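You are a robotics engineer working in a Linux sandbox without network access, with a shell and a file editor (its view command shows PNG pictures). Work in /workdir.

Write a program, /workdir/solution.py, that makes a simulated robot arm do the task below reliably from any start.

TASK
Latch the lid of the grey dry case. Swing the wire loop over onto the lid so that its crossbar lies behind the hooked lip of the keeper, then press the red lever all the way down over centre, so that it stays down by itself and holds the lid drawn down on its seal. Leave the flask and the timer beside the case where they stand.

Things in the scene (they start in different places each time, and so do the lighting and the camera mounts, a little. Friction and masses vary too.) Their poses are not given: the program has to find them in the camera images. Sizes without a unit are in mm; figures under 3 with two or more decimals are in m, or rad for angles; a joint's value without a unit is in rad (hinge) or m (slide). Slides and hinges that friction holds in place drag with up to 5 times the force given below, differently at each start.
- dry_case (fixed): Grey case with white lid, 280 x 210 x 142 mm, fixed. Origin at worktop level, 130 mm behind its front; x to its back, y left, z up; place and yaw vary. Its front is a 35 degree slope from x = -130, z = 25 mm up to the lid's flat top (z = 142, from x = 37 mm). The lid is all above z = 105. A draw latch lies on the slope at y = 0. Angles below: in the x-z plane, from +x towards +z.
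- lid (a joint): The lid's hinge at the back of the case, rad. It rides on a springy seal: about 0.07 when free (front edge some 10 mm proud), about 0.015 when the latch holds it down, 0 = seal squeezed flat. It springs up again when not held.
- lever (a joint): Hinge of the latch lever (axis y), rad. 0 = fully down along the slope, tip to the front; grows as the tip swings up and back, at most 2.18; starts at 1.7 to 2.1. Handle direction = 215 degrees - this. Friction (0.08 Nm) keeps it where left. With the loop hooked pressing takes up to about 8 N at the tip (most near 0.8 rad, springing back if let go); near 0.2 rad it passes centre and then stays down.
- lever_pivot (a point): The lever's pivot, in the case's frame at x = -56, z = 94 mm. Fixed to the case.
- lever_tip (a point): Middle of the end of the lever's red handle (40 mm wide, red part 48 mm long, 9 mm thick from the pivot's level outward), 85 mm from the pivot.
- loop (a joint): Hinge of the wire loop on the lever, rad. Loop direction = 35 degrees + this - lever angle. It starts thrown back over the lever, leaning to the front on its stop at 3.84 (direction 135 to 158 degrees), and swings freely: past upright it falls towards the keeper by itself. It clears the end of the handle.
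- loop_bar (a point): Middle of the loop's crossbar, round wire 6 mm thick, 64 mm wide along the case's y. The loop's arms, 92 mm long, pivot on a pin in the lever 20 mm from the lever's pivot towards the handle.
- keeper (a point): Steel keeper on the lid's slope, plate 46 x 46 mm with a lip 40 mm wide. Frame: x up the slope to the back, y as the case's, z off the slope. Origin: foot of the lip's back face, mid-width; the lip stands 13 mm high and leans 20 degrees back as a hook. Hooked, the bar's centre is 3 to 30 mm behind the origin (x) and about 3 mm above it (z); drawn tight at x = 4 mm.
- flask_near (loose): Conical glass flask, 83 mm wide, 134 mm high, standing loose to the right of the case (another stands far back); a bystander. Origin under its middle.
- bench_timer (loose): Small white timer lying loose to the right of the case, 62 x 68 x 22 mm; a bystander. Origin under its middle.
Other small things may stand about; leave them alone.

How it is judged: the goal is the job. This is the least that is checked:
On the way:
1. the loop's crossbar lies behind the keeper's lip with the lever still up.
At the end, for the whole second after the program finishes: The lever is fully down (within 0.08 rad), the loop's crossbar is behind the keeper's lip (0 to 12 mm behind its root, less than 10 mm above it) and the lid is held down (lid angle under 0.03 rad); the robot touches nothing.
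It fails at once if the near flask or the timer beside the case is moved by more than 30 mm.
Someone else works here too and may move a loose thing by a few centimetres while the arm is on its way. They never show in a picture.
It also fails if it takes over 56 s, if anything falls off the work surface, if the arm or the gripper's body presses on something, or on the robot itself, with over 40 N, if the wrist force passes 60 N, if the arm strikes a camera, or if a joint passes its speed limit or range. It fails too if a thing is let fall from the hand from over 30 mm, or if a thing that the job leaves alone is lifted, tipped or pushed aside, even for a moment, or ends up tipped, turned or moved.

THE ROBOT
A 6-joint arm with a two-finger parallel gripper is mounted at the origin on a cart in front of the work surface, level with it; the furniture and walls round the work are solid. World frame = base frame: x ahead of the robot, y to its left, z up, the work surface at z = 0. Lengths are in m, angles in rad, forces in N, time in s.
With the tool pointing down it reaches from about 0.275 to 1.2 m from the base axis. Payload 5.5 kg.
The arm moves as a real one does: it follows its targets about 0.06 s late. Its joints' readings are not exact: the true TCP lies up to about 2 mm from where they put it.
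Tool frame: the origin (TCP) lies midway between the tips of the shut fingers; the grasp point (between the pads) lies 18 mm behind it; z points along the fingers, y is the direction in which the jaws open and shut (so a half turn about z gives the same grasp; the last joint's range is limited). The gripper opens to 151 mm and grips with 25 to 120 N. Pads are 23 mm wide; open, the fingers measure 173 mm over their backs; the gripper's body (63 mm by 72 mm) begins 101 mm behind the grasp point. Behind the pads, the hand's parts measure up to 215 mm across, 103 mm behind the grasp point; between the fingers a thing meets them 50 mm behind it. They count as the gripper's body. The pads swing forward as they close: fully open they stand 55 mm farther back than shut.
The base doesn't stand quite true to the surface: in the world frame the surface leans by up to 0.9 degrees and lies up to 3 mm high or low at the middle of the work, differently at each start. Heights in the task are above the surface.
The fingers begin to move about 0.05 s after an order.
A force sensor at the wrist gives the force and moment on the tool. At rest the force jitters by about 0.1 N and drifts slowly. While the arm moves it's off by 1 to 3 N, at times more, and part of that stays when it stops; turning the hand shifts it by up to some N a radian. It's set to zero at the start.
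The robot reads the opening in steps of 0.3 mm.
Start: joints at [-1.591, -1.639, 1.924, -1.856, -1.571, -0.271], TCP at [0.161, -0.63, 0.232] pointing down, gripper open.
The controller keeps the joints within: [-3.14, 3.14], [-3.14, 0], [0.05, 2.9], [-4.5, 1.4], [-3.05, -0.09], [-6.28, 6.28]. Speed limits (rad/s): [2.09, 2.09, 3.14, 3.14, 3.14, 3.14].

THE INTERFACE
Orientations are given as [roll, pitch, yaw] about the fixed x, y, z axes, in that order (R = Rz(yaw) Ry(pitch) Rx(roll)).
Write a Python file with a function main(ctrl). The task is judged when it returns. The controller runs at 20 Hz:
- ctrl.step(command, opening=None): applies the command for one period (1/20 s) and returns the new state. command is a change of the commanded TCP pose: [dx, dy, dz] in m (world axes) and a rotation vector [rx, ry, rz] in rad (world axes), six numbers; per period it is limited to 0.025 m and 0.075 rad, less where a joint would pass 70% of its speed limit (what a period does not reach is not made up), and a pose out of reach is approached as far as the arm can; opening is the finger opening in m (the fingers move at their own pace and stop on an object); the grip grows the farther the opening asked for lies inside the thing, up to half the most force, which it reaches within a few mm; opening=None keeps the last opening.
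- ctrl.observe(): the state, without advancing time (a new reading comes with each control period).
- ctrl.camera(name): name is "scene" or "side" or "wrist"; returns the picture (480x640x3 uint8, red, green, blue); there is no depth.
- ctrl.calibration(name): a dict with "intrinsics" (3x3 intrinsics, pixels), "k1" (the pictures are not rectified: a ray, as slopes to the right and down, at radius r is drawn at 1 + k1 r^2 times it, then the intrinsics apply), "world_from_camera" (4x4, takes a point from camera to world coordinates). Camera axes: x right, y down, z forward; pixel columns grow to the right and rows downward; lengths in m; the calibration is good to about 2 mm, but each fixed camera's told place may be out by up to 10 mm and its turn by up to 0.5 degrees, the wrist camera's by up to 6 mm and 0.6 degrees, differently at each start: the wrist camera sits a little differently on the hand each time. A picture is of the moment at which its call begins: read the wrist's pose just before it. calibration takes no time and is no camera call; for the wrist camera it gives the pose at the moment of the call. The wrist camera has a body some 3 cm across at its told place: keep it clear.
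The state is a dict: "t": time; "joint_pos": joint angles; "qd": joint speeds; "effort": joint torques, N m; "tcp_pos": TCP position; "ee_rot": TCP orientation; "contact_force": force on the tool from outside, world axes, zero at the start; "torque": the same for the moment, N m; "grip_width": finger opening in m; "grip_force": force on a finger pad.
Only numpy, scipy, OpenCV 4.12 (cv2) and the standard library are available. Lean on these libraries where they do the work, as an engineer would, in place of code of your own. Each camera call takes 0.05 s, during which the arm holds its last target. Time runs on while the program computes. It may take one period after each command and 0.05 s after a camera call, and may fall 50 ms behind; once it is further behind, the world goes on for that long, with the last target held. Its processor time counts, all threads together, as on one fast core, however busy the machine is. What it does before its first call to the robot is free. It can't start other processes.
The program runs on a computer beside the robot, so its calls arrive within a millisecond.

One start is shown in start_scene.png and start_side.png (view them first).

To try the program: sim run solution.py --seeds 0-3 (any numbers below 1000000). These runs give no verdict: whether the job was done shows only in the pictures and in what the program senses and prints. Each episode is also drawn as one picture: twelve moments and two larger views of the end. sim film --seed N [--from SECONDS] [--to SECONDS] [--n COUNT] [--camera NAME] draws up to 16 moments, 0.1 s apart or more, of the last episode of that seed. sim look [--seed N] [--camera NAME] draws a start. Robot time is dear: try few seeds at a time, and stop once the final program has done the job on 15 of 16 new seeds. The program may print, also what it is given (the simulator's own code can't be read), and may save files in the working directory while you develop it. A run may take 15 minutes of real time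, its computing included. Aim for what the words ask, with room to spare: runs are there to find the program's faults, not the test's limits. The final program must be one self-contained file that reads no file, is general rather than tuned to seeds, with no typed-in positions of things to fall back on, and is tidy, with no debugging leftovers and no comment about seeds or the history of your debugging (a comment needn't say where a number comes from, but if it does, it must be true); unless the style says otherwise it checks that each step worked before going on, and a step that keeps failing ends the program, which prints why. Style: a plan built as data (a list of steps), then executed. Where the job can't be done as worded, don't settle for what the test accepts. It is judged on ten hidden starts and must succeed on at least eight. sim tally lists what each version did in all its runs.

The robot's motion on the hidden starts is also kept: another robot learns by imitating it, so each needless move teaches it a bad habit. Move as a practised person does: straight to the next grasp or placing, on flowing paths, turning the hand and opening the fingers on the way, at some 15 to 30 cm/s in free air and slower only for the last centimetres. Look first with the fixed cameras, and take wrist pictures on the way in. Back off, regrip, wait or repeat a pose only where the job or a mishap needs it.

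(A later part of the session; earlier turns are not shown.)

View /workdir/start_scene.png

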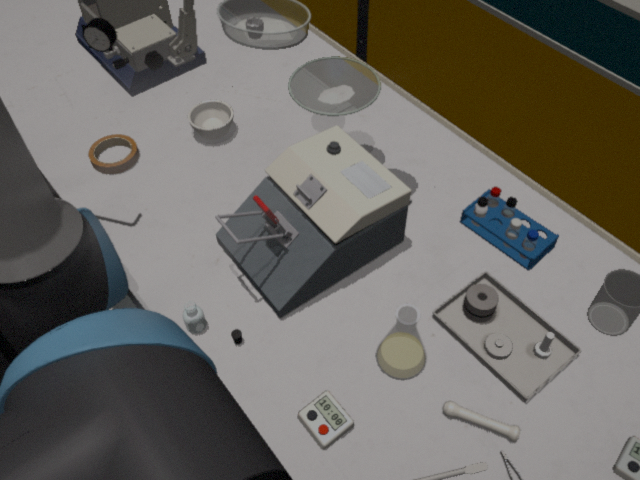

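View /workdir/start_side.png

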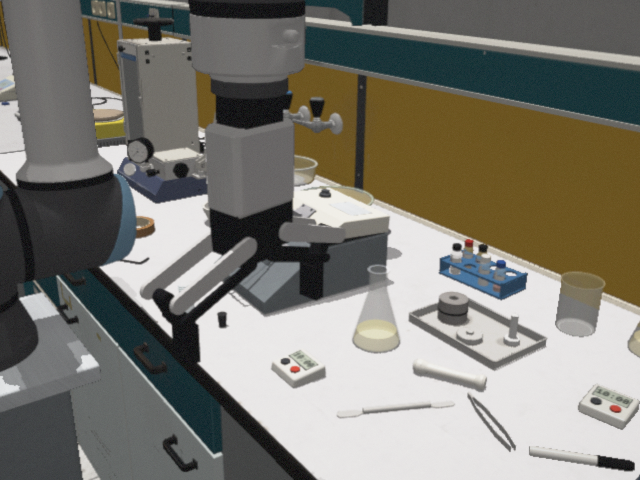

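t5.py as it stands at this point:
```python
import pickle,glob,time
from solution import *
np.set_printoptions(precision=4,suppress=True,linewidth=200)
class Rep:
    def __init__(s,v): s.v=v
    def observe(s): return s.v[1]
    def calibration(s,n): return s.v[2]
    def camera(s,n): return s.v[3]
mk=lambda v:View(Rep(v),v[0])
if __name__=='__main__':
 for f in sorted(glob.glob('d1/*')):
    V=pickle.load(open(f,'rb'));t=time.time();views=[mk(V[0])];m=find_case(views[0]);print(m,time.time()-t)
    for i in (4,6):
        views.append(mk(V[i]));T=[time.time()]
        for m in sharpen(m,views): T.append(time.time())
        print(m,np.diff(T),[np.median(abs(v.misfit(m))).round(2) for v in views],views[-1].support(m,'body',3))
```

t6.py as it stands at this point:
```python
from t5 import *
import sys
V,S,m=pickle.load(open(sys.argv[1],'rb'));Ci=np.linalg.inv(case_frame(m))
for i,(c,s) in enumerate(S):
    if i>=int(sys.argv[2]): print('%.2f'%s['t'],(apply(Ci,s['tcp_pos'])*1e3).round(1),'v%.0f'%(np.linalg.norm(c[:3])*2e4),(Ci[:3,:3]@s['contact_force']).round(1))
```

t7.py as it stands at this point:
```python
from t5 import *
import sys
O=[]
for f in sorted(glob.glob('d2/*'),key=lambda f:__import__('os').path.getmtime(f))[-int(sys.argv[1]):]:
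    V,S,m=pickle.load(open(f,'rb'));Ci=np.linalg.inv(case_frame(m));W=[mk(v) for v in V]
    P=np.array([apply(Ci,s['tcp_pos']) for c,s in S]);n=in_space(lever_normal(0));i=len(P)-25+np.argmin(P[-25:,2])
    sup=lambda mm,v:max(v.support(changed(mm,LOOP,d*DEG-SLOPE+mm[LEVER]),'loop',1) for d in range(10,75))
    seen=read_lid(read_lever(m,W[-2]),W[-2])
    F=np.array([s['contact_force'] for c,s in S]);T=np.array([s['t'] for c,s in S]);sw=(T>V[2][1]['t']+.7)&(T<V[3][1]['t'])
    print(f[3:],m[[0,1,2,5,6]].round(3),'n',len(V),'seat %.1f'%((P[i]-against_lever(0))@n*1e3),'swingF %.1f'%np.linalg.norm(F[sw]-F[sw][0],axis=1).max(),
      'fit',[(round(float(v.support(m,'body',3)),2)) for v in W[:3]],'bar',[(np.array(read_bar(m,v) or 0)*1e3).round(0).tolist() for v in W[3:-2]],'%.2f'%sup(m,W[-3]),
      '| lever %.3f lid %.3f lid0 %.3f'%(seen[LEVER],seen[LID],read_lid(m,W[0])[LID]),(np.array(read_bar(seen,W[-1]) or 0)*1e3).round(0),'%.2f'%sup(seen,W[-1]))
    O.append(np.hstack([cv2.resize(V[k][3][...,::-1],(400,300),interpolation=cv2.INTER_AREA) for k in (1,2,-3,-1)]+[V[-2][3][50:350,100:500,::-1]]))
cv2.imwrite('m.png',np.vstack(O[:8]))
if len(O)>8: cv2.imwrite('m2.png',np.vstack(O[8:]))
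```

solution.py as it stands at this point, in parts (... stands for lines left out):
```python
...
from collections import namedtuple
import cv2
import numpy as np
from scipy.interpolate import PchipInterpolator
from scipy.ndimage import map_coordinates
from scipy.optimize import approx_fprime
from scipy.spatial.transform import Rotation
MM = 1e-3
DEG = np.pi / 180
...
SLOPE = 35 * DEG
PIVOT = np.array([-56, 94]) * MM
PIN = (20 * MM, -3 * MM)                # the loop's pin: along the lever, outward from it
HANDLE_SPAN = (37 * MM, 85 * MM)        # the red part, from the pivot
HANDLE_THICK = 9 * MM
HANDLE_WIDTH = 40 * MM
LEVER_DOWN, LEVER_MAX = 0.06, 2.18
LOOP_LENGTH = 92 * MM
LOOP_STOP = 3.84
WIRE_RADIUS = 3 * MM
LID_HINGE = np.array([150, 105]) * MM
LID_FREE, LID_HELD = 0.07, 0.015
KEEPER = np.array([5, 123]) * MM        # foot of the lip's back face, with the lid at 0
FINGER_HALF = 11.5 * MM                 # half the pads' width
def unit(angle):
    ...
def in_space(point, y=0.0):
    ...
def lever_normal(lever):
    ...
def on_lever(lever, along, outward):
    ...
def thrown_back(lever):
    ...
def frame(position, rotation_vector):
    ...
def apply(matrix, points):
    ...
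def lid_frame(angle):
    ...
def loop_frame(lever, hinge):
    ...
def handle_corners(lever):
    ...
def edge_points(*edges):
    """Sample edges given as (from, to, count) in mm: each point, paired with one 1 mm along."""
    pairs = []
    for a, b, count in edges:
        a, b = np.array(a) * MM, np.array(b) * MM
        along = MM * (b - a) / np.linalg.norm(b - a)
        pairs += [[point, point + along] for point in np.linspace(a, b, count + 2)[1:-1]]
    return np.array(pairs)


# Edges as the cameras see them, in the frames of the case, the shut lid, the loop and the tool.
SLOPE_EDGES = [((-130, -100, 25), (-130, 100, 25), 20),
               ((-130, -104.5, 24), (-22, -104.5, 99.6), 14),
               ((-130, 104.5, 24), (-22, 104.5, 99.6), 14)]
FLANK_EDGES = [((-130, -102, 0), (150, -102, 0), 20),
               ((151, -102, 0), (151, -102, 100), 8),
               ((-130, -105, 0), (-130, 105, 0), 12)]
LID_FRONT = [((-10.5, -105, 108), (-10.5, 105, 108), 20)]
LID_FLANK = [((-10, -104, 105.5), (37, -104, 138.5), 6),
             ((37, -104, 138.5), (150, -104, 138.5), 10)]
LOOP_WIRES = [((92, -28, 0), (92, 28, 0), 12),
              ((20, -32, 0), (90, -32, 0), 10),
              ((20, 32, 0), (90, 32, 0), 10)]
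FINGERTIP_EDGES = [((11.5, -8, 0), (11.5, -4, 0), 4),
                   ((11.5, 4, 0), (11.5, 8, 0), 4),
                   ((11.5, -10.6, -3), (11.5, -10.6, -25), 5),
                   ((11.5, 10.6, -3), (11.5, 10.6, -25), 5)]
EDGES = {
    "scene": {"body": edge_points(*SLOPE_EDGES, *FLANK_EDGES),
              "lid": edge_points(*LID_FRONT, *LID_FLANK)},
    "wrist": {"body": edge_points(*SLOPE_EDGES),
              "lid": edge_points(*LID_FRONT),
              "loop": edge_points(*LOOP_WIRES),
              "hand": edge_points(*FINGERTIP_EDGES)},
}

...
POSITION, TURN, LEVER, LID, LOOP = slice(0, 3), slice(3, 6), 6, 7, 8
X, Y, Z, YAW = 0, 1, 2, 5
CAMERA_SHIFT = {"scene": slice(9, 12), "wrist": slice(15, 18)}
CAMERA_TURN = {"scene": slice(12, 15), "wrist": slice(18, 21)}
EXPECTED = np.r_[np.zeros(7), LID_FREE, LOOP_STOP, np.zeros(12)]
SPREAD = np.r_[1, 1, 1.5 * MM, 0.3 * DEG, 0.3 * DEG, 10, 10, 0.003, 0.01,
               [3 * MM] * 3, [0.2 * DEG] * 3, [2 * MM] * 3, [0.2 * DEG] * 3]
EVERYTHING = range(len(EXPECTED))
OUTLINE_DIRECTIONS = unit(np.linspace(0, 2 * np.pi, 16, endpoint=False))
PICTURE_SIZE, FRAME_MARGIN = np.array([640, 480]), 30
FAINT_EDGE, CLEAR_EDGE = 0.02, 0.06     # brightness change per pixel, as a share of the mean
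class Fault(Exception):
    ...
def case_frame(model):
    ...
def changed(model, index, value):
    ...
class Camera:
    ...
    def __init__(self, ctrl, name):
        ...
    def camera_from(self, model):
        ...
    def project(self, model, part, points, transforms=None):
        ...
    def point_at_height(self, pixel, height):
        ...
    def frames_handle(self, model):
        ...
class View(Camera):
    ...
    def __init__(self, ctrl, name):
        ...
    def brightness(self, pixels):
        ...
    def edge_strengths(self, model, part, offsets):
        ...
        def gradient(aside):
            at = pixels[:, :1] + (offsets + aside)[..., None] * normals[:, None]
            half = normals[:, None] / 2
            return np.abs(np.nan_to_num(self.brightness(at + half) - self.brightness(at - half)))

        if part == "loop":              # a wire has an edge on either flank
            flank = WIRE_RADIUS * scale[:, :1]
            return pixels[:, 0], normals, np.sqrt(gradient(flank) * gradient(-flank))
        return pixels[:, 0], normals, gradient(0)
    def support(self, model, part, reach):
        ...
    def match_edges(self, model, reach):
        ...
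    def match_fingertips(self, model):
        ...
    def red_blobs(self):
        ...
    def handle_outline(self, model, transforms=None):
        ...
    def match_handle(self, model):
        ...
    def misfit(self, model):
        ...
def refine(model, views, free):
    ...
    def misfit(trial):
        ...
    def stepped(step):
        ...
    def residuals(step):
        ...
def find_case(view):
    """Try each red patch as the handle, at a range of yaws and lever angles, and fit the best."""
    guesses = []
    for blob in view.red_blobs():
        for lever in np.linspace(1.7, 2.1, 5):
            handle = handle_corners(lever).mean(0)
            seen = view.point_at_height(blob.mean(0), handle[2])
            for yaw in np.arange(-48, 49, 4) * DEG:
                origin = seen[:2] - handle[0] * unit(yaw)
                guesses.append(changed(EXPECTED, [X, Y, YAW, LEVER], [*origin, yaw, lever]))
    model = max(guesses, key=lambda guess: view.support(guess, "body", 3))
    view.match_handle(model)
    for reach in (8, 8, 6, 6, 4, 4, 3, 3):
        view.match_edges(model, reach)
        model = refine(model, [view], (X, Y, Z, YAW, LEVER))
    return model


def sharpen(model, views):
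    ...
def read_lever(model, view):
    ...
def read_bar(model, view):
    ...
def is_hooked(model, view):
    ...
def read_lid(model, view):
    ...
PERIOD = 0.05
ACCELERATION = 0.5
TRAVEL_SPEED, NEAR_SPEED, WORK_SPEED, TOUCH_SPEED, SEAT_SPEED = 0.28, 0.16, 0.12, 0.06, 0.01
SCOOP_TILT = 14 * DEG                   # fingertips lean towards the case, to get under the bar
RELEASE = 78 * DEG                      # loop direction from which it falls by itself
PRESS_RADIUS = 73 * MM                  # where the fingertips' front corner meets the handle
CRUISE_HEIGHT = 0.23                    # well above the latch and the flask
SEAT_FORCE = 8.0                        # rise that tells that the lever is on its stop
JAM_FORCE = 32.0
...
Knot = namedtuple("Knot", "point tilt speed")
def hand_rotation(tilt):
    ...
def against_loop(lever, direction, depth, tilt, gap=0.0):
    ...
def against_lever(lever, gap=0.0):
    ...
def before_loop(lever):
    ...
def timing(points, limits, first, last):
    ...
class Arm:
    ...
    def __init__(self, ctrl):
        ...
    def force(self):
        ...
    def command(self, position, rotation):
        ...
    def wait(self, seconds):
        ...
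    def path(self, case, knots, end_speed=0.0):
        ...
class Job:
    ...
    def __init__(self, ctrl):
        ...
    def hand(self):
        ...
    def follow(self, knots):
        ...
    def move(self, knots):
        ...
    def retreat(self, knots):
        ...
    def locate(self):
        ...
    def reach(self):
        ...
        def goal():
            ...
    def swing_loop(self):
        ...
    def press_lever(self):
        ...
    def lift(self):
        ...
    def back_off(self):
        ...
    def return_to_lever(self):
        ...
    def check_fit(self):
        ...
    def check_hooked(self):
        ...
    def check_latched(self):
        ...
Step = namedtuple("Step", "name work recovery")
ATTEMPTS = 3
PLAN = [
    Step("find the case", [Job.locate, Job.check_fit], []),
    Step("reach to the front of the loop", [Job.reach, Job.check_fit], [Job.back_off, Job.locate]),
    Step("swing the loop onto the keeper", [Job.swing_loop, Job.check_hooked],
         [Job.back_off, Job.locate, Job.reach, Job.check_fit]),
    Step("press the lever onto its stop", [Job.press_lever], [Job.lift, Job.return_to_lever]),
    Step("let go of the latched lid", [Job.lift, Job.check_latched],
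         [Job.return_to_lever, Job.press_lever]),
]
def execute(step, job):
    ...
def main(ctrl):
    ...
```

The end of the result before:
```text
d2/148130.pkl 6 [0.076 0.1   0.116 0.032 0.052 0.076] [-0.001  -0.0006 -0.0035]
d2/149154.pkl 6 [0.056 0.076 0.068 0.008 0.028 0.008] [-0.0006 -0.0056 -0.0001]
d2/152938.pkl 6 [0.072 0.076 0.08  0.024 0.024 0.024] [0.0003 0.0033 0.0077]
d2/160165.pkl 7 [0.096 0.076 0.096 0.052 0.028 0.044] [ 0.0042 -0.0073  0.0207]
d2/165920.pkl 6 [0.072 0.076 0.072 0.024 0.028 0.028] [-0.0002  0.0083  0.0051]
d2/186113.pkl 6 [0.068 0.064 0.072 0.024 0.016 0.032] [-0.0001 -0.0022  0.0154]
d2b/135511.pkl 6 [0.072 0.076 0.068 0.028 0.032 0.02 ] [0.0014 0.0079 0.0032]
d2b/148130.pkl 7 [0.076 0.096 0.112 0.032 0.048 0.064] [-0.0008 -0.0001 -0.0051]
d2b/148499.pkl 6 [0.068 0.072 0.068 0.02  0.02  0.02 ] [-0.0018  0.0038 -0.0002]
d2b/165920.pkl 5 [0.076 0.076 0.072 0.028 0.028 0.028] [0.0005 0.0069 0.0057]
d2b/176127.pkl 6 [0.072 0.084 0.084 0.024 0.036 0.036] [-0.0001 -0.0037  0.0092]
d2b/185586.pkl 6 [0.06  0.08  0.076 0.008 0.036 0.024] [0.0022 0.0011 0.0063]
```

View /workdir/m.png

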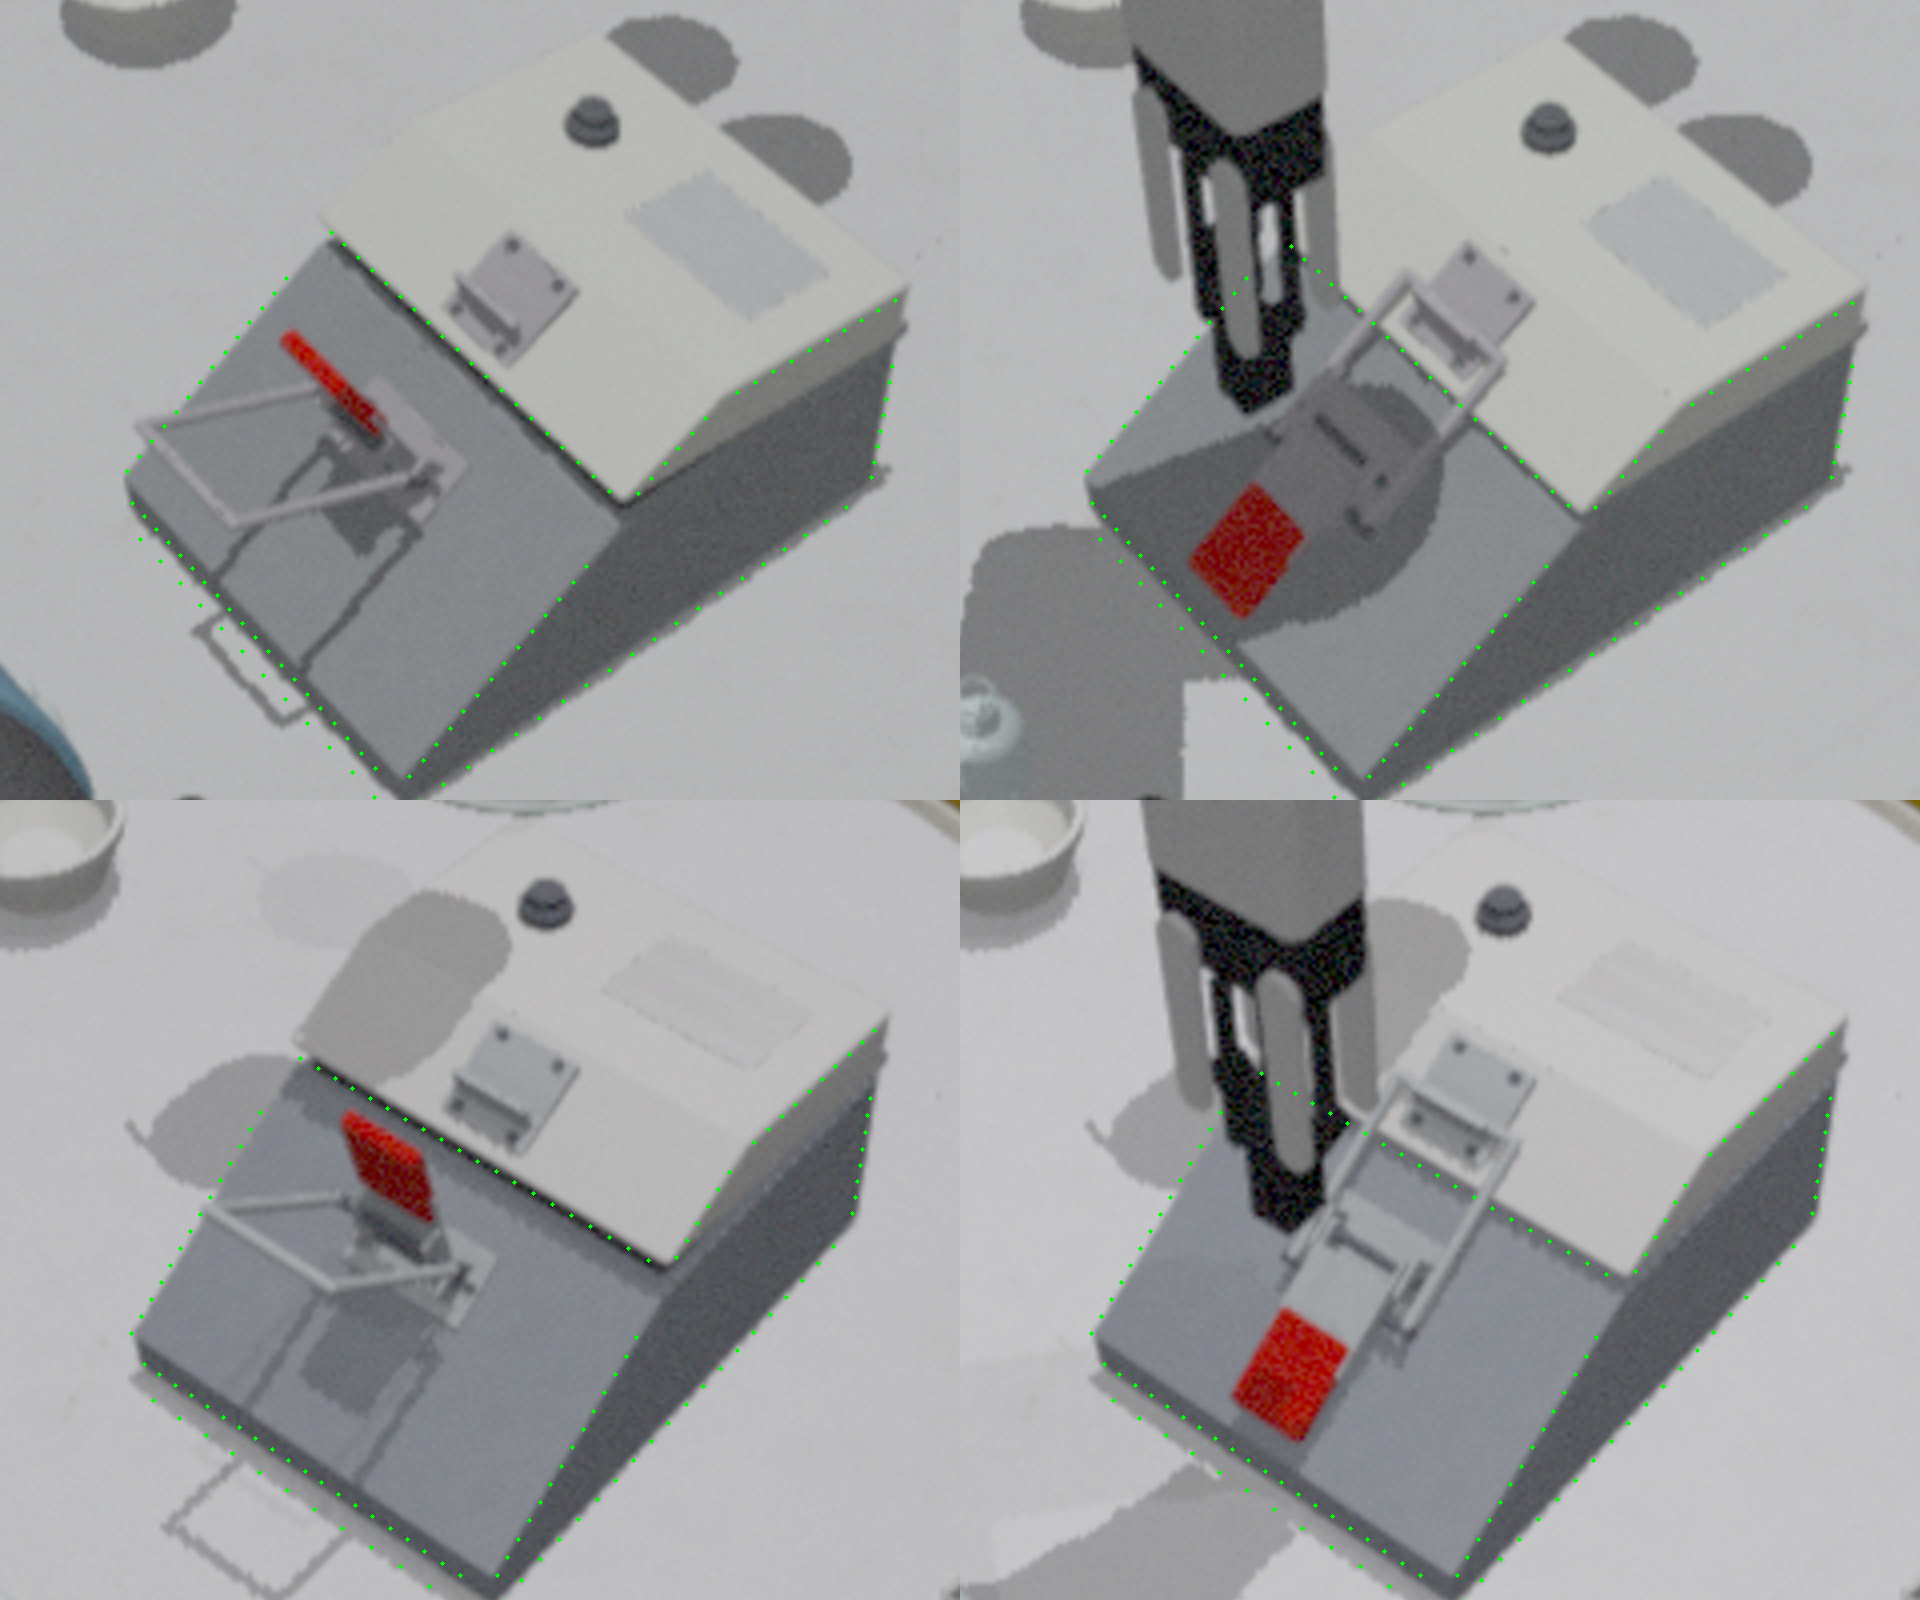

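```bash
cd /workdir; cp solution.py sol_old.py; python3 - <<'E'
s=open('solution.py').read()
s=s.replace('''SLOPE_EDGES = [((-130, -100, 25), (-130, 100, 25), 20),
               ((-130, -104.5''','''BROW = [((-130, -100, 25), (-130, 100, 25), 20)]
SLOPE_EDGES = [((-130, -104.5''')
s=s.replace('''*FLANK_EDGES),
''','''*FLANK_EDGES),
              "brow": edge_points(*BROW),
''').replace('''edge_points(*SLOPE_EDGES),
''','''edge_points(*SLOPE_EDGES),
              "brow": edge_points(*BROW),
''')
s=s.replace("return np.abs(np.nan_to_num(self.brightness(at + half) - self.brightness(at - half)))","return np.nan_to_num(self.brightness(at + half) - self.brightness(at - half))")
s=s.replace('''            return pixels[:, 0], normals, np.sqrt(gradient(flank) * gradient(-flank))
        return pixels[:, 0], normals, gradient(0)''','''            strengths = np.sqrt(np.abs(gradient(flank) * gradient(-flank)))
        elif part == "brow":            # the slope is brighter than the front; the foot is the reverse
            strengths = np.maximum(-gradient(0), 0)
        else:
            strengths = np.abs(gradient(0))
        return pixels[:, 0], normals, strengths''')
s=s.replace('''key=lambda guess: view.support(guess, "body", 3))''','''key=lambda guess: view.support(guess, "body", 3))''')
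open('solution.py','w').write(s)
E
cat > t9.py <<'E'
import sys,pickle,glob,importlib,numpy as np
from t5 import Rep
for name in sys.argv[1:]:
  M=importlib.import_module(name);globals().update({k:v for k,v in vars(M).items() if k[0]!='_'});print(name);seat=[]
  for f in sorted(glob.glob('d2/*'))+sorted(glob.glob('d2b/*')):
    V,S,_=pickle.load(open(f,'rb'));W=[M.View(Rep(v),v[0]) for v in V]
    if W[1].name=='scene': W=W[1:]
    m=m0=find_case(W[0]);views=[W[0]]
    for w in W[1:3]:
        if w.tool[2,2]<-.99: break
        views.append(w)
        for m in sharpen(m,views): pass
    Ci=np.linalg.inv(case_frame(m));P=np.array([apply(Ci,s['tcp_pos']) for c,s in S]);i=len(P)-25+np.argmin(P[-25:,2])
    sc=[w for w in W if w.name=='scene'][-1];seat.append((P[i]-against_lever(0))@in_space(lever_normal(0))*1e3)
    print(f,m[:7],(m-m0)[[0,1,6]],'seat %.1f'%seat[-1],'lid %.3f %.3f'%(read_lid(m,W[0])[LID],read_lid(m,sc)[LID]),'lever %.3f'%read_lever(m,sc)[LEVER],[round(float(np.median(abs(v.misfit(m)))),2) for v in views],[len(v.edges.get('brow',[[]])[0]) for v in views],'%.2f'%views[-1].support(m,'body',3))
  print(np.mean(seat),np.std(seat))
E
python3 t9.py sol_old solution; python3 t6.py d2/148130.pkl 64 | head -48
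```

```text
sol_old
d2/148130.pkl [ 0.5681 -0.0881 -0.001  -0.0006 -0.0035  0.0586  1.7355] [ 0.0067  0.0044 -0.0171] seat -3.3 lid 0.076 0.036 lever -0.020 [0.72, 0.49, 0.26] [0, 0, 0] 0.98
d2/149154.pkl [ 0.5828  0.0476 -0.0006 -0.0056 -0.0001  0.2034  2.057 ] [-0.0117  0.002   0.016 ] seat -0.5 lid 0.056 0.008 lever 0.001 [0.27, 0.28, 0.46] [0, 0, 0] 1.00
d2/152938.pkl [ 0.6173 -0.0917  0.0003  0.0033  0.0077 -0.2421  1.9156] [-0.0083 -0.0083 -0.0084] seat 0.2 lid 0.072 0.024 lever 0.001 [0.49, 0.33, 0.46] [0, 0, 0] 1.00
d2/160165.pkl [ 0.6062 -0.0782  0.0042 -0.0073  0.0207  0.1998  2.0253] [ 0.0037 -0.0048 -0.0708] seat -9.3 lid 0.096 0.052 lever -0.026 [0.7, 0.75, 0.43] [0, 0, 0] 0.73
d2/165920.pkl [ 0.6079  0.015  -0.0002  0.0083  0.0051 -0.1473  1.727 ] [ 0.0005  0.0012 -0.0177] seat -0.4 lid 0.072 0.024 lever -0.014 [0.26, 0.26, 0.26] [0, 0, 0] 0.98
d2/186113.pkl [ 0.5916  0.0409 -0.0001 -0.0022  0.0154  0.3183  1.8326] [-0.006  -0.0009 -0.0086] seat -1.9 lid 0.068 0.024 lever -0.006 [0.26, 0.27, 0.31] [0, 0, 0] 0.99
d2b/135511.pkl [ 0.5968  0.0308  0.0014  0.0079  0.0032 -0.1917  1.8223] [ 0.0031 -0.0024 -0.0186] seat -0.4 lid 0.072 0.028 lever -0.013 [0.39, 0.27, 0.45] [0, 0, 0] 1.00
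d2b/148130.pkl [ 0.5676 -0.0872 -0.0008 -0.0001 -0.0051  0.0618  1.7365] [ 0.0064  0.0054 -0.0168] seat -3.8 lid 0.080 0.036 lever -0.017 [0.77, 0.38, 0.39] [0, 0, 0] 0.98
d2b/148499.pkl [ 0.5793 -0.0765 -0.0018  0.0038 -0.0002 -0.2871  1.9451] [ 0.0051 -0.0091  0.0007] seat 1.0 lid 0.068 0.020 lever -0.011 [0.47, 0.25, 0.25] [0, 0, 0] 0.99
d2b/165920.pkl [ 0.6062  0.0132  0.0005  0.0069  0.0057 -0.1456  1.7395] [-0.0012 -0.0005 -0.0052] seat -1.9 lid 0.076 0.028 lever -0.015 [0.27, 0.49] [0, 0] 0.98
d2b/176127.pkl [ 0.6148 -0.0377 -0.0001 -0.0037  0.0092 -0.2908  1.9557] [ 0.0055 -0.0038 -0.0147] seat 0.5 lid 0.076 0.028 lever -0.003 [0.42, 0.27, 0.27] [0, 0, 0] 1.00
d2b/185586.pkl [ 0.5947 -0.0676  0.0022  0.0011  0.0063 -0.0831  2.1084] [-0.0064 -0.0085  0.0081] seat -0.0 lid 0.060 0.012 lever 0.005 [0.49, 0.43, 0.49] [0, 0, 0] 1.00
-1.668019344911082 2.7102861775257696
solution
d2/148130.pkl [ 0.5703 -0.0877 -0.0015  0.0036 -0.0209  0.0568  1.7384] [ 0.0017 -0.0005  0.0453] seat -0.7 lid 0.056 0.008 lever 0.003 [0.47, 0.51, 0.38] [20, 19, 16] 1.00
d2/149154.pkl [ 0.5823  0.0468 -0.0002 -0.0067  0.0047  0.2042  2.0535] [-0.0121  0.0015  0.0159] seat -1.4 lid 0.056 0.008 lever -0.001 [0.26, 0.3, 0.26] [20, 6, 12] 1.00
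d2/152938.pkl [ 0.6187 -0.092  -0.0001  0.0037 -0.0047 -0.2446  1.9226] [-0.0075 -0.0088  0.0025] seat 1.9 lid 0.060 0.012 lever 0.013 [0.26, 0.43, 0.52] [20, 7, 16] 1.00
d2/160165.pkl [ 0.6127 -0.0709 -0.0004 -0.0027 -0.0054  0.1994  1.9987] [ 0.0008 -0.0015  0.0045] seat 0.3 lid 0.056 0.012 lever 0.021 [0.48, 0.53, 0.46] [20, 19, 7] 0.16
d2/165920.pkl [ 0.61    0.0145 -0.0006  0.0084 -0.0099 -0.1525  1.732 ] [-0.0004 -0.0013  0.0152] seat 1.8 lid 0.060 0.012 lever 0.006 [0.25, 0.47, 0.38] [20, 19, 19] 1.00
d2/186113.pkl [ 0.5936  0.0413 -0.0001  0.0028 -0.0047  0.3151  1.8489] [-0.0043 -0.0006  0.0096] seat 0.3 lid 0.064 0.020 lever 0.003 [0.26, 0.26, 0.31] [20, 18, 18] 1.00
d2b/135511.pkl [ 0.5987  0.0302  0.0013  0.0098 -0.0036 -0.1949  1.8052] [ 0.0017 -0.0052 -0.0126] seat 1.1 lid 0.056 0.008 lever -0.006 [0.49, 0.27, 0.49] [20, 18, 20] 1.00
d2b/148130.pkl [ 0.5699 -0.0866 -0.0016  0.0033 -0.0214  0.061   1.7359] [0.0014 0.0007 0.0422] seat -0.9 lid 0.052 0.008 lever 0.006 [0.47, 0.47, 0.5] [20, 18, 18] 1.00
d2b/148499.pkl [ 0.5802 -0.0766 -0.0021  0.004  -0.0092 -0.2866  1.9518] [ 0.0037 -0.0107  0.028 ] seat 2.2 lid 0.060 0.008 lever 0.007 [0.28, 0.28, 0.46] [20, 20, 16] 0.99
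d2b/165920.pkl [ 0.6092  0.0134 -0.0001  0.0071 -0.0009 -0.1483  1.7172] [-0.0012 -0.0024  0.0005] seat 0.7 lid 0.060 0.012 lever 0.006 [0.26, 0.42] [20, 19] 1.00
d2b/176127.pkl [ 0.6171 -0.0387 -0.0002 -0.0041 -0.0051 -0.2961  1.96  ] [ 0.0058 -0.0059  0.0047] seat 2.6 lid 0.068 0.016 lever 0.009 [0.49, 0.29, 0.47] [20, 20, 20] 1.00
d2b/185586.pkl [ 0.5956 -0.0675  0.0021  0.0002 -0.0026 -0.0831  2.1182] [-0.0056 -0.0084  0.0181] seat 1.0 lid 0.064 0.012 lever 0.012 [0.25, 0.26, 0.5] [20, 20, 12] 1.00
0.7388794819523564 1.2511333664163715
3.40 [-169.1    0.4  112.9] v60 [-2.7  0.3 -1.6]
3.45 [-166.6    0.3  114.7] v60 [-2.6  0.3 -0.7]
3.50 [-164.2    0.1  116.6] v60 [-2.1 -0.2 -0.4]
3.55 [-162.     0.1  118.8] v60 [-2.2  0.9 -0.4]
3.60 [-160.1    0.1  121.1] v63 [-3.1  0.2 -0.5]
3.65 [-158.7    0.1  123.7] v74 [-8.  -0.2  1.2]
3.70 [-157.4    0.1  127.1] v88 [-4.7 -0.  -0.5]
3.75 [-156.     0.1  131.2] v103 [-2.9  0.4 -1.1]
3.80 [-154.2    0.1  136.1] v118 [-2.1  1.1 -1.4]
3.85 [-151.8    0.1  141.5] v120 [-2.9 -0.2 -0.8]
3.90 [-149.     0.   146.8] v120 [-2.   0.2 -0.3]
3.95 [-145.9   -0.   152. ] v120 [-2.1  0.3 -0.2]
4.00 [-142.5   -0.   157. ] v120 [-2.  -0.8  0.1]
4.05 [-138.9   -0.   161.7] v120 [-2.5 -0.3  0. ]
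4.10 [-135.    -0.   166.3] v120 [-2.1 -0.1 -0.2]
4.15 [-130.9   -0.   170.6] v120 [-1.7 -0.1 -1.1]
4.20 [-126.6   -0.   174.8] v119 [-0.8  0.3 -0.6]
4.25 [-121.8   -0.   178.5] v120 [-2.1 -0.6 -0.1]
4.30 [-116.7   -0.1  181.6] v120 [-1.8 -0.1  0.2]
4.35 [-111.3   -0.1  184.1] v120 [-2.4 -0.8 -0.5]
4.40 [-105.7   -0.1  186.2] v120 [-2.  -0.   0.4]
4.45 [-100.    -0.1  187.8] v120 [-3.   0.2  1. ]
4.50 [-94.1  -0.1 189. ] v120 [-2.5  0.6  0.1]
4.55 [-88.2  -0.1 189.8] v120 [-2.2  1.1  0.3]
4.60 [-82.2  -0.  190.2] v120 [-2.2  0.7  0.4]
4.65 [-76.2  -0.  190.3] v120 [-2.2  0.4  0.5]
4.70 [-70.3  -0.1 189.9] v113 [-0.9  0.3  0.9]
4.75 [-64.6  -0.2 189.2] v97 [0.1 0.2 0.2]
4.80 [-59.9  -0.2 187.7] v83 [-0.7  0.3 -0.8]
4.85 [-56.5  -0.1 185.5] v57 [-0.9  0.9 -1. ]
4.90 [-54.9  -0.1 183. ] v54 [-1.3  0.6 -0.4]
4.95 [-54.7  -0.  180.4] v51 [-2.4  0.4 -0.5]
5.00 [-55.   -0.1 177.8] v46 [-1.9 -0.1 -0.8]
5.05 [-55.6   0.  175.4] v42 [-1.6 -0.2 -0.8]
5.10 [-56.4   0.  173.4] v39 [-1.8 -0.4 -0.5]
5.15 [-57.2   0.  171.7] v36 [-1.6  0.1 -0.3]
5.20 [-58.2   0.  170.2] v34 [-2.   0.1 -0.6]
5.25 [-59.2   0.  168.8] v30 [-1.7 -0.3 -0.3]
5.30 [-60.1   0.1 167.8] v13 [-2.   0.3 -1.1]
5.40 [-60.9   0.  167. ] v25 [-1.3  0.2  0.2]
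5.45 [-61.9  -0.  166.6] v49 [-0.8  0.   0.5]
5.50 [-63.9  -0.1 165.6] v60 [-1.5 -0.1 -0.3]
5.55 [-66.5  -0.  164.4] v64 [-1.  -0.1 -0.9]
5.60 [-69.5  -0.  163.1] v86 [2.5 0.5 1.9]
5.65 [-73.2  -0.1 161.7] v110 [3.2 1.4 1.2]
5.70 [-77.9  -0.1 159.5] v119 [1.7 2.3 2.1]
5.75 [-82.9  -0.1 156.7] v119 [1.8 1.7 2.3]
5.80 [-87.8  -0.1 153.3] v119 [0.6 1.4 1.9]
```

```bash
cd /workdir; cat > t10.py <<'E'
from t5 import *
import sys
def draw(v,im,x,Z=2):
    im=cv2.resize(((im[...,::-1]/255.)**.6*255).astype(np.uint8),None,fx=Z,fy=Z,interpolation=cv2.INTER_CUBIC)
    P=lambda p:tuple(np.round((p+.5)*Z-.5).astype(int))
    for part,pairs in EDGES[v.name].items():
        for p in v.project(x,part,pairs[:,0])[0]: cv2.circle(im,P(p),2,(0,255,0),-1)
        if part in v.edges:
          for p in v.edges[part][2]: cv2.circle(im,P(p),2,(255,0,255),-1)
    for p,s in zip(*v.project(x,'body',handle_corners(x[LEVER]))): cv2.circle(im,P(p),int(s*.0045*Z),(255,255,0),1)
    return im[:620,:1100]
O=[]
for f in sys.argv[1:]:
    V,S,_=pickle.load(open(f,'rb'));views=[mk(V[0])];m=find_case(views[0]);print(m)
    for i in (1,2):
        views.append(mk(V[i]))
        for m in sharpen(m,views): print(m)
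    O.append(np.hstack([draw(views[i],V[i][3],m) for i in (1,2)]))
cv2.imwrite('m.png',np.vstack(O))
E
python3 t10.py d2/160165.pkl d2/148130.pkl
```

View /workdir/m.png

```text
[ 0.6119 -0.0695  0.0005  0.      0.      0.1879  1.9942  0.07    3.84    0.      0.      0.      0.      0.      0.      0.      0.      0.      0.      0.      0.    ]
[ 0.6119 -0.0695  0.0005  0.      0.      0.1879  1.9942  0.07    3.84    0.      0.      0.      0.      0.      0.      0.      0.      0.      0.      0.      0.    ]
[ 0.6135 -0.0682  0.0002 -0.0002 -0.0006  0.1882  1.9868  0.0665  3.84    0.0001 -0.0004  0.0021  0.0007  0.0001 -0.0001 -0.0015 -0.0001 -0.0002 -0.0006 -0.0009  0.    ]
[ 0.6139 -0.0686  0.0002 -0.0004 -0.0007  0.1878  1.986   0.0667  3.84    0.0002 -0.0003  0.002   0.0007  0.0004  0.0001 -0.0016 -0.0001 -0.0001 -0.0006 -0.001  -0.0002]
[ 0.6137 -0.0704  0.0003 -0.0032 -0.0033  0.1917  1.9944  0.063   3.8453  0.001  -0.0002  0.0019 -0.0001  0.0006 -0.003  -0.0009 -0.0005  0.0013 -0.0018 -0.0037  0.0026]
[ 0.6137 -0.0698 -0.     -0.003  -0.0036  0.1933  1.994   0.0644  3.8462  0.0011 -0.      0.002   0.0002  0.0002 -0.0036 -0.0009 -0.0005  0.0008 -0.0019 -0.0036  0.0034]
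[ 0.6138 -0.0695 -0.0002 -0.0016 -0.003   0.1946  1.9917  0.0648  3.845   0.0015  0.0001  0.0023  0.0005 -0.0002 -0.0037 -0.0012 -0.0004  0.0003 -0.0015 -0.0026  0.004 ]
[ 0.6138 -0.0694 -0.0002 -0.0014 -0.0029  0.1951  1.9912  0.0648  3.8442  0.0016  0.      0.0022  0.0004 -0.0002 -0.004  -0.0012 -0.0004  0.0003 -0.0015 -0.0027  0.0043]
[ 0.6138 -0.0694 -0.0002 -0.0014 -0.0029  0.1951  1.9912  0.0648  3.8442  0.0016  0.      0.0022  0.0004 -0.0002 -0.004  -0.0012 -0.0004  0.0003 -0.0015 -0.0027  0.0043]
[ 0.6139 -0.07   -0.     -0.0014 -0.0035  0.1947  1.9922  0.0646  3.8426  0.0017  0.0001  0.002   0.0003  0.     -0.0038 -0.0013 -0.0005  0.0005 -0.0017 -0.002   0.0049]
[ 0.6139 -0.0702  0.     -0.0015 -0.0036  0.1946  1.9927  0.0646  3.8422  0.0017  0.0001  0.0019  0.0002  0.0001 -0.0038 -0.0013 -0.0005  0.0005 -0.0017 -0.0019  0.0049]
[ 0.613  -0.0717  0.0002 -0.0043 -0.0064  0.1973  2.0007  0.0624  3.8415  0.0018  0.0003  0.0016 -0.0008  0.0001 -0.0065 -0.0015 -0.001   0.0017 -0.0042 -0.0006  0.0018]
[ 0.6127 -0.0713 -0.0004 -0.0032 -0.0056  0.1989  2.0001  0.0633  3.844   0.0021  0.0007  0.0018 -0.0007 -0.0004 -0.0067 -0.0016 -0.0009  0.0018 -0.0039 -0.0002  0.0004]
[ 0.6127 -0.071  -0.0004 -0.0023 -0.0054  0.1994  1.9995  0.0633  3.8449  0.0022  0.0007  0.0019 -0.0005 -0.0006 -0.0066 -0.0017 -0.0009  0.0015 -0.004   0.      0.0002]
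[ 0.6127 -0.0709 -0.0004 -0.0027 -0.0054  0.1994  1.9987  0.0634  3.8458  0.0021  0.0006  0.0021 -0.0006 -0.0006 -0.0066 -0.0016 -0.0009  0.0013 -0.0039 -0.0004 -0.    ]
[ 0.5685 -0.0872 -0.004   0.      0.      0.062   1.6931  0.07    3.84    0.      0.      0.      0.      0.      0.      0.      0.      0.      0.      0.      0.    ]
[ 0.5685 -0.0872 -0.004   0.      0.      0.062   1.6931  0.07    3.84    0.      0.      0.      0.      0.      0.      0.      0.      0.      0.      0.      0.    ]
[ 0.5694 -0.0866 -0.0013 -0.0055 -0.0075  0.055   1.7138  0.0664  3.84    0.0014 -0.0012 -0.0044  0.0015 -0.0015  0.0032  0.0009 -0.0007 -0.0005  0.0013  0.     -0.0008]
[ 0.5691 -0.0865 -0.0013 -0.005  -0.0087  0.0551  1.7204  0.0669  3.84    0.0015 -0.0015 -0.0052  0.0012 -0.0017  0.0035  0.0009 -0.0007 -0.0002  0.0013  0.0001 -0.0008]
[ 0.5693 -0.0864 -0.0018 -0.0008 -0.0155  0.0578  1.7331  0.0632  3.8448  0.0025 -0.0001 -0.0042  0.0017 -0.0028  0.0022  0.0003 -0.0009 -0.0001 -0.0011  0.0027  0.0018]
[ 0.5693 -0.0857 -0.0019  0.001  -0.0165  0.0589  1.7346  0.0634  3.846   0.0021 -0.0007 -0.0043  0.0013 -0.0026  0.0023  0.0003 -0.0009 -0.0002 -0.0012  0.0024  0.0014]
[ 0.5693 -0.0856 -0.002   0.0018 -0.0168  0.0594  1.7348  0.0633  3.8462  0.0021 -0.0007 -0.0046  0.0012 -0.0027  0.0023  0.0002 -0.0009 -0.0002 -0.0013  0.0026  0.0015]
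[ 0.5693 -0.0855 -0.002   0.0019 -0.0167  0.0598  1.7344  0.0633  3.8461  0.0022 -0.0007 -0.0044  0.0012 -0.0028  0.0024  0.0002 -0.0008 -0.0003 -0.001   0.0027  0.0015]
[ 0.5693 -0.0855 -0.002   0.0019 -0.0167  0.0598  1.7344  0.0633  3.8461  0.0022 -0.0007 -0.0044  0.0012 -0.0028  0.0024  0.0002 -0.0008 -0.0003 -0.001   0.0027  0.0015]
[ 0.5699 -0.0861 -0.0018  0.0022 -0.0176  0.0584  1.7362  0.0631  3.8461  0.0024 -0.0007 -0.0045  0.0012 -0.0021  0.0031 -0.0001 -0.0009 -0.0003 -0.0005  0.0039  0.0035]
[ 0.5701 -0.0863 -0.0017  0.0027 -0.0179  0.058   1.7373  0.0631  3.8464  0.0025 -0.0006 -0.0046  0.0011 -0.002   0.0034 -0.0001 -0.0009 -0.0003 -0.0003  0.0043  0.0042]
[ 0.5703 -0.0872 -0.0018  0.0032 -0.0198  0.057   1.7382  0.0615  3.8448  0.0025 -0.0001 -0.0045  0.001  -0.0015  0.0036 -0.0003 -0.0008  0.0006 -0.0005  0.0054  0.006 ]
[ 0.5703 -0.0875 -0.0016  0.0035 -0.0207  0.0567  1.7386  0.0612  3.8427  0.0025 -0.0001 -0.0049  0.0009 -0.0013  0.0036 -0.0004 -0.0009  0.0008 -0.0009  0.0058  0.0065]
[ 0.5703 -0.0876 -0.0015  0.0036 -0.0208  0.0567  1.7384  0.061   3.8419  0.0025 -0.0001 -0.0049  0.0008 -0.0013  0.0035 -0.0004 -0.0009  0.001  -0.0009  0.0058  0.0065]
[ 0.5703 -0.0877 -0.0015  0.0036 -0.0209  0.0568  1.7384  0.061   3.841   0.0025 -0.0001 -0.0049  0.0007 -0.0013  0.0035 -0.0004 -0.0009  0.0011 -0.001   0.0058  0.0065]
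```

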